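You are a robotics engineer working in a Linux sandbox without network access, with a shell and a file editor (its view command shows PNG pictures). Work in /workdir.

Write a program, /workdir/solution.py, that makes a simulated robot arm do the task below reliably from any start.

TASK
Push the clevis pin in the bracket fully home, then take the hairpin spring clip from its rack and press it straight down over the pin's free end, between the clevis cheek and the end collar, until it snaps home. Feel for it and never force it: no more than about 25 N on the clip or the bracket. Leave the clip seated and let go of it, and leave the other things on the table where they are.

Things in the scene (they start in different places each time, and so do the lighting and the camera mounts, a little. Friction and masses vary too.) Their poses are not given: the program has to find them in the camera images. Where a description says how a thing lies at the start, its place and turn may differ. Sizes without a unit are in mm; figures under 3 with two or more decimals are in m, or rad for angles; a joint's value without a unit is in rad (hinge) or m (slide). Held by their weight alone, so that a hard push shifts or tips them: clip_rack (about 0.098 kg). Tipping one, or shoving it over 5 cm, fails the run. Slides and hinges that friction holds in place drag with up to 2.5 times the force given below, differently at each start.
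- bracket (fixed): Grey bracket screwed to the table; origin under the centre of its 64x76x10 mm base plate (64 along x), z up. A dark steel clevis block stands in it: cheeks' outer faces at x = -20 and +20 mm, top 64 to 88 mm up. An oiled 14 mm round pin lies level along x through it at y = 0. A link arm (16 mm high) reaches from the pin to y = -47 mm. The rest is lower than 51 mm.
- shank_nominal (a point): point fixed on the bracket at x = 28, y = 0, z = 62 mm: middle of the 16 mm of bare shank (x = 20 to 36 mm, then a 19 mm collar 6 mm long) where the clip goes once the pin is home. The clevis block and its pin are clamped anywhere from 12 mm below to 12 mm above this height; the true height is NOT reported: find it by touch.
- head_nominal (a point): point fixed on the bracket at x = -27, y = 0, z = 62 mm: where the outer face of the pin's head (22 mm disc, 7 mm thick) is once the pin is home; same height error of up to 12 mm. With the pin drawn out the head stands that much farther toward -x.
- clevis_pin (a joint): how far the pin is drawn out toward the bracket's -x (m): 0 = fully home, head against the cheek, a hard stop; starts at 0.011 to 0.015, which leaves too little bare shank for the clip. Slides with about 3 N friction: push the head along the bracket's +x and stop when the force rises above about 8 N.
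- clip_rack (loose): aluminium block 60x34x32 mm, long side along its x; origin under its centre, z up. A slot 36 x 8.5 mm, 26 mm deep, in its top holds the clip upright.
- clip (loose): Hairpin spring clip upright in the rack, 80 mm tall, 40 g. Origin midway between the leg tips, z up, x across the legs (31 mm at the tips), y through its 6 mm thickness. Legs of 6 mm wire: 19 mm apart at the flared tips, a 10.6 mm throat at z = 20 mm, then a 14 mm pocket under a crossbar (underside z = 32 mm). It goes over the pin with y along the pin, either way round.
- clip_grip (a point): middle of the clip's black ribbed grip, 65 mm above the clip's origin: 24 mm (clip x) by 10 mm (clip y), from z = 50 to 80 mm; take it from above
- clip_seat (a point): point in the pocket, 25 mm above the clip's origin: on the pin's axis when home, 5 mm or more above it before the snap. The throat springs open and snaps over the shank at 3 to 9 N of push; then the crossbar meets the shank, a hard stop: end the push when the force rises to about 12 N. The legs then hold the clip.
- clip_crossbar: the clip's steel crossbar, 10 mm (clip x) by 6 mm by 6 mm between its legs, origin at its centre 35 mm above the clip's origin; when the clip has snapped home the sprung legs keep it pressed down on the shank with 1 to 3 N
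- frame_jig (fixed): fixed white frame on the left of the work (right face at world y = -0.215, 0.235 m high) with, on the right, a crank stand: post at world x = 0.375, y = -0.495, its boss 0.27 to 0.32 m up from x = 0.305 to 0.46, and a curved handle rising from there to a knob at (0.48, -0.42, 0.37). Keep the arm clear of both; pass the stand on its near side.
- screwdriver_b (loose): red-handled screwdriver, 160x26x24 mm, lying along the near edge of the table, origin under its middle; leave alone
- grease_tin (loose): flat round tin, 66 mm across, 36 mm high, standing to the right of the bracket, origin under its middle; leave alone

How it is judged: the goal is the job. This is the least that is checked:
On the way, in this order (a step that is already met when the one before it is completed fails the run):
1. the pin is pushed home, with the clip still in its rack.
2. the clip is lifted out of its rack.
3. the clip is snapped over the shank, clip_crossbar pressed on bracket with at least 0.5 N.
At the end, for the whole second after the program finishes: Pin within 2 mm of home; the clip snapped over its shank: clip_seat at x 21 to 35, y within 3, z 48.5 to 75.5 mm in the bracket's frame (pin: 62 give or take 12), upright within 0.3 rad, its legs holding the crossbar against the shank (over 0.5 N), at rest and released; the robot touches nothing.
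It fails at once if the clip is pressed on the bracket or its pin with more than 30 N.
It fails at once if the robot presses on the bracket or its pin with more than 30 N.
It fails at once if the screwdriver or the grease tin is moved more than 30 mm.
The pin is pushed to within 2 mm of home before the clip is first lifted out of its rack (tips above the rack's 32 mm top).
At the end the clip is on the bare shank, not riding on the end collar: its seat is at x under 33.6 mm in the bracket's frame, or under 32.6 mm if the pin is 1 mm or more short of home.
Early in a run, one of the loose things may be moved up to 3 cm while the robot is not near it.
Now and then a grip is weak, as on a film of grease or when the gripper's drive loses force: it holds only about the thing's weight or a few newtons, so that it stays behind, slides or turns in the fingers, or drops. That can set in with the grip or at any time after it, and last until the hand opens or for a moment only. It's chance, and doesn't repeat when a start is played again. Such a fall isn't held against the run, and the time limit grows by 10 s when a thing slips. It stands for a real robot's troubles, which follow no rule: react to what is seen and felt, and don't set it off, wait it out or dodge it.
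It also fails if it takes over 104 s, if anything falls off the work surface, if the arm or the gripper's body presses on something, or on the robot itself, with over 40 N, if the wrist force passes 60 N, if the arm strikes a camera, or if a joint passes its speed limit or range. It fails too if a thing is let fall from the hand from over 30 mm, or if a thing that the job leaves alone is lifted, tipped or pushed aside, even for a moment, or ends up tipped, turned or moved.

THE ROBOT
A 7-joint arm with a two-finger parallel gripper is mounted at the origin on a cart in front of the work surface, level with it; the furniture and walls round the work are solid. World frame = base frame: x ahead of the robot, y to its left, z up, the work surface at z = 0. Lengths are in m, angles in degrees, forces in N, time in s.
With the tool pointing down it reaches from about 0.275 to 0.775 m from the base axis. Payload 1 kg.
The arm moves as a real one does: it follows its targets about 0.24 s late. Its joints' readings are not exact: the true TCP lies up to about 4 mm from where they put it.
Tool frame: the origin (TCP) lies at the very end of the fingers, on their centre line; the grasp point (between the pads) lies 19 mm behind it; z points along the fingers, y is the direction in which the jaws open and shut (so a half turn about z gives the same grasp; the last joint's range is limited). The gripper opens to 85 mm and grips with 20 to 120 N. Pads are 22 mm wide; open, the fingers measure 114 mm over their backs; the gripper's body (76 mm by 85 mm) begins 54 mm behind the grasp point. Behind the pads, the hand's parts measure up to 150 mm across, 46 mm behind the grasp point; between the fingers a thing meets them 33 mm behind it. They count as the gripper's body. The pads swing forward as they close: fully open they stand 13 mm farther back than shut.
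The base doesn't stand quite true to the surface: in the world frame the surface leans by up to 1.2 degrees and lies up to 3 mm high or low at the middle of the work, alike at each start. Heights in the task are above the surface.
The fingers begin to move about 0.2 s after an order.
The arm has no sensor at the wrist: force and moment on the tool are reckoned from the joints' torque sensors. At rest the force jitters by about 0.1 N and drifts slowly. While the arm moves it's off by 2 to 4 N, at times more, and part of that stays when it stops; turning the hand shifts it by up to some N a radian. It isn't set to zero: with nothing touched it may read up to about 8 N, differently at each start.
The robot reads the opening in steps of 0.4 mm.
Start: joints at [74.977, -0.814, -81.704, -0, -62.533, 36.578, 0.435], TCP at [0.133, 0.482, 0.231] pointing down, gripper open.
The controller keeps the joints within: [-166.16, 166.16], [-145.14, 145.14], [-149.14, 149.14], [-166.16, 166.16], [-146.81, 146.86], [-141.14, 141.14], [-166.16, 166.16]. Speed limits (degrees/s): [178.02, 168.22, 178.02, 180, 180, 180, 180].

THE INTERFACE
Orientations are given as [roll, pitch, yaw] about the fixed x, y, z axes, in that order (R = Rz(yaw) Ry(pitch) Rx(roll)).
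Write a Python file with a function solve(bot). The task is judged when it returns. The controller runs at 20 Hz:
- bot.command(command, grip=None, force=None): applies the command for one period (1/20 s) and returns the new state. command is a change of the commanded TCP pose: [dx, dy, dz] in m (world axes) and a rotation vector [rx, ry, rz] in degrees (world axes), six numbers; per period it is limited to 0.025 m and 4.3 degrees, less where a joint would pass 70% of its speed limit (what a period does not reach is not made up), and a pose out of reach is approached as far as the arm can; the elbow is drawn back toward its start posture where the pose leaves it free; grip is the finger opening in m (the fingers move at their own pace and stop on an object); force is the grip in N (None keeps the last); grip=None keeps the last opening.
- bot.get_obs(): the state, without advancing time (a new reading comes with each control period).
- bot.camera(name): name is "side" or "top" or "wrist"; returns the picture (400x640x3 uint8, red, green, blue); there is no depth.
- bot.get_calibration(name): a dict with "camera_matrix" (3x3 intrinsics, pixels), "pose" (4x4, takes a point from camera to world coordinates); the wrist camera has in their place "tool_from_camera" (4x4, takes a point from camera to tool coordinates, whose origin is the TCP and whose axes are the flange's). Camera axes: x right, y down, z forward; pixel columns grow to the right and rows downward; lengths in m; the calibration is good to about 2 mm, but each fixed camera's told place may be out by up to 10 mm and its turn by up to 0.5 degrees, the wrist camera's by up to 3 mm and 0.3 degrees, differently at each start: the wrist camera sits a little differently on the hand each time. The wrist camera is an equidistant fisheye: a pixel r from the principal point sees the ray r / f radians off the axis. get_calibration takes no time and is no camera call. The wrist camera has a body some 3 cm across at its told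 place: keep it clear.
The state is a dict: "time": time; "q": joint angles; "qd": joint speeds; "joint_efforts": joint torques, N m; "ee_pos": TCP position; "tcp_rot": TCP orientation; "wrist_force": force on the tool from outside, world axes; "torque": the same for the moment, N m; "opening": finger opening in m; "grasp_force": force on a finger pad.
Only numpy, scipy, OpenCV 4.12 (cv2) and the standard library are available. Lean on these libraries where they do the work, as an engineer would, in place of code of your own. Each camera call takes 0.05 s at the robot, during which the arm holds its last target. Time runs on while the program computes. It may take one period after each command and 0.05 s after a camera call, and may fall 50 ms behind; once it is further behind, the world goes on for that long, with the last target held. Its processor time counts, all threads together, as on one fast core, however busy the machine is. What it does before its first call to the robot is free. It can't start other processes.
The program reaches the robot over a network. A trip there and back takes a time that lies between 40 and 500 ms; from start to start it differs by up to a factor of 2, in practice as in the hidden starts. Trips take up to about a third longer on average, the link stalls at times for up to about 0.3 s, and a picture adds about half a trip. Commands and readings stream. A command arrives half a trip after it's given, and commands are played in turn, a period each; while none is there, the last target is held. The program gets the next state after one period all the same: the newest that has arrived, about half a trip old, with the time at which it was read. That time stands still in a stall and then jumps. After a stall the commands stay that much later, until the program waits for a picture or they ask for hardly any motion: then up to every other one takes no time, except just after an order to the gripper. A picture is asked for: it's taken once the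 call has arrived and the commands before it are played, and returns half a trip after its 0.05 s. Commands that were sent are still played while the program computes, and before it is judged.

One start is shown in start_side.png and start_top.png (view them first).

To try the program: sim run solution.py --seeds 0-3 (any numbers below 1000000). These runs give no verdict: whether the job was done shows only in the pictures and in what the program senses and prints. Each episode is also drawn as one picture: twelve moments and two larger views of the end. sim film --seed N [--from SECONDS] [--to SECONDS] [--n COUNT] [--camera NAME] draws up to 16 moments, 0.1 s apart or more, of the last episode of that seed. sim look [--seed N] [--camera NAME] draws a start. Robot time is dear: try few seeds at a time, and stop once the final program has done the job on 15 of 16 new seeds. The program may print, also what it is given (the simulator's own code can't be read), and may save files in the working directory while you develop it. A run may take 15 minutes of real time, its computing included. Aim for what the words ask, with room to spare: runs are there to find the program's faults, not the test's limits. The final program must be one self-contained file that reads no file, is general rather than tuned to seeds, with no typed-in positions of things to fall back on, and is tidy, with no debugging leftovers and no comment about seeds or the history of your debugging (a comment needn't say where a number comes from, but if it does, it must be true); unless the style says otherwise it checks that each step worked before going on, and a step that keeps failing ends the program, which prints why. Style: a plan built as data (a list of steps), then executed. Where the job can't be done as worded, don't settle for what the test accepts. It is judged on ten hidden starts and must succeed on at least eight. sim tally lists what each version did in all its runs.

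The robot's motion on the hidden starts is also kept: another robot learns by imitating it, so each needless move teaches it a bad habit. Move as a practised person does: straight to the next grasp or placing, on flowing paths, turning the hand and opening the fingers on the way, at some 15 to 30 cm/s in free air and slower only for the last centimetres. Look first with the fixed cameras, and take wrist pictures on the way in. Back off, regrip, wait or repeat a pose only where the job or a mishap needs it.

View /workdir/start_side.png

View /workdir/start_top.png

```bash
cd /workdir; ls -la; sim --help; sim run --help; sim look --help; sim film --help; nproc; python3 -V
```

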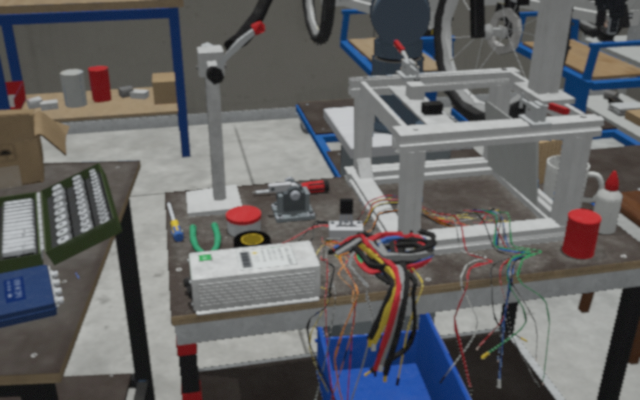

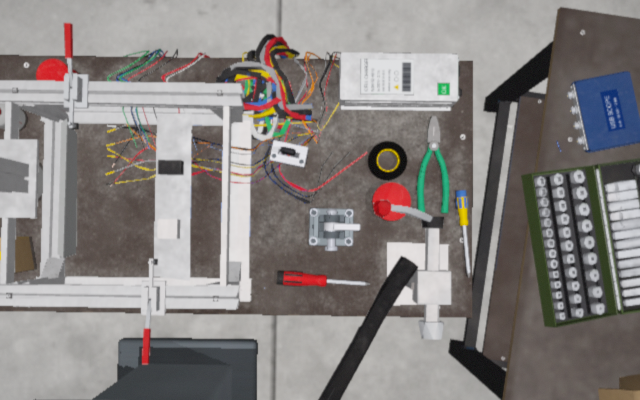

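```text
total 668
drwxr-xr-x  3 agent agent   4096 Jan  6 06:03 .
drwxr-xr-x 23 root  root    4096 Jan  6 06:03 ..
drwxr-xr-x  2 agent agent   4096 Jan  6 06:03 pics
-rw-r--r--  1 agent agent 325100 Jan  1  1970 start_side.png
-rw-r--r--  1 agent agent 343540 Jan  1  1970 start_top.png
usage: sim [-h] {run,look,film,tally} ...

positional arguments:
  {run,look,film,tally}

options:
  -h, --help            show this help message and exit
usage: sim run [-h] [--seeds SEEDS] [--film] program

positional arguments:
  program

options:
  -h, --help     show this help message and exit
  --seeds SEEDS
  --film
usage: sim look [-h] [--seed SEED] [--camera CAMERA]

options:
  -h, --help       show this help message and exit
  --seed SEED
  --camera CAMERA
usage: sim film [-h] [--seed SEED] [--from START] [--to STOP] [--n N]
                [--camera CAMERA]

options:
  -h, --help       show this help message and exit
  --seed SEED
  --from START
  --to STOP
  --n N
  --camera CAMERA
4
Python 3.13.15
```

```bash
cd /workdir; for s in 0 1 2 3; do sim look --seed $s --camera top; done; sim look --seed 0 --camera wrist; sim look --seed 0; ls pics; python3 -c "import cv2,scipy,numpy;print(cv2.__version__,scipy.__version__,numpy.__version__)"; python3 -c "import matplotlib"; sim tally
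```

```text
picture: /workdir/pics/look_1.png
picture: /workdir/pics/look_2.png
picture: /workdir/pics/look_3.png
picture: /workdir/pics/look_4.png
picture: /workdir/pics/look_5.png
picture: /workdir/pics/look_6.png
look_1.png
look_2.png
look_3.png
look_4.png
look_5.png
look_6.png
4.12.0 1.16.1 2.3.5
no runs yet
Traceback (most recent call last):
  File "<string>", line 1, in <module>
    import matplotlib
ModuleNotFoundError: No module named 'matplotlib'
```

```bash
cd /workdir; python3 -c "
import cv2,numpy as np
ims=[cv2.imread(f'pics/look_{i}.png') for i in range(1,7)]
print([i.shape for i in ims])
cv2.imwrite('m.png',np.vstack([np.hstack(ims[i:i+2]) for i in (0,2)]))"
```

View /workdir/m.png

View /workdir/pics/look_5.png

```text
[(400, 640, 3), (400, 640, 3), (400, 640, 3), (400, 640, 3), (400, 640, 3), (400, 640, 3)]
```

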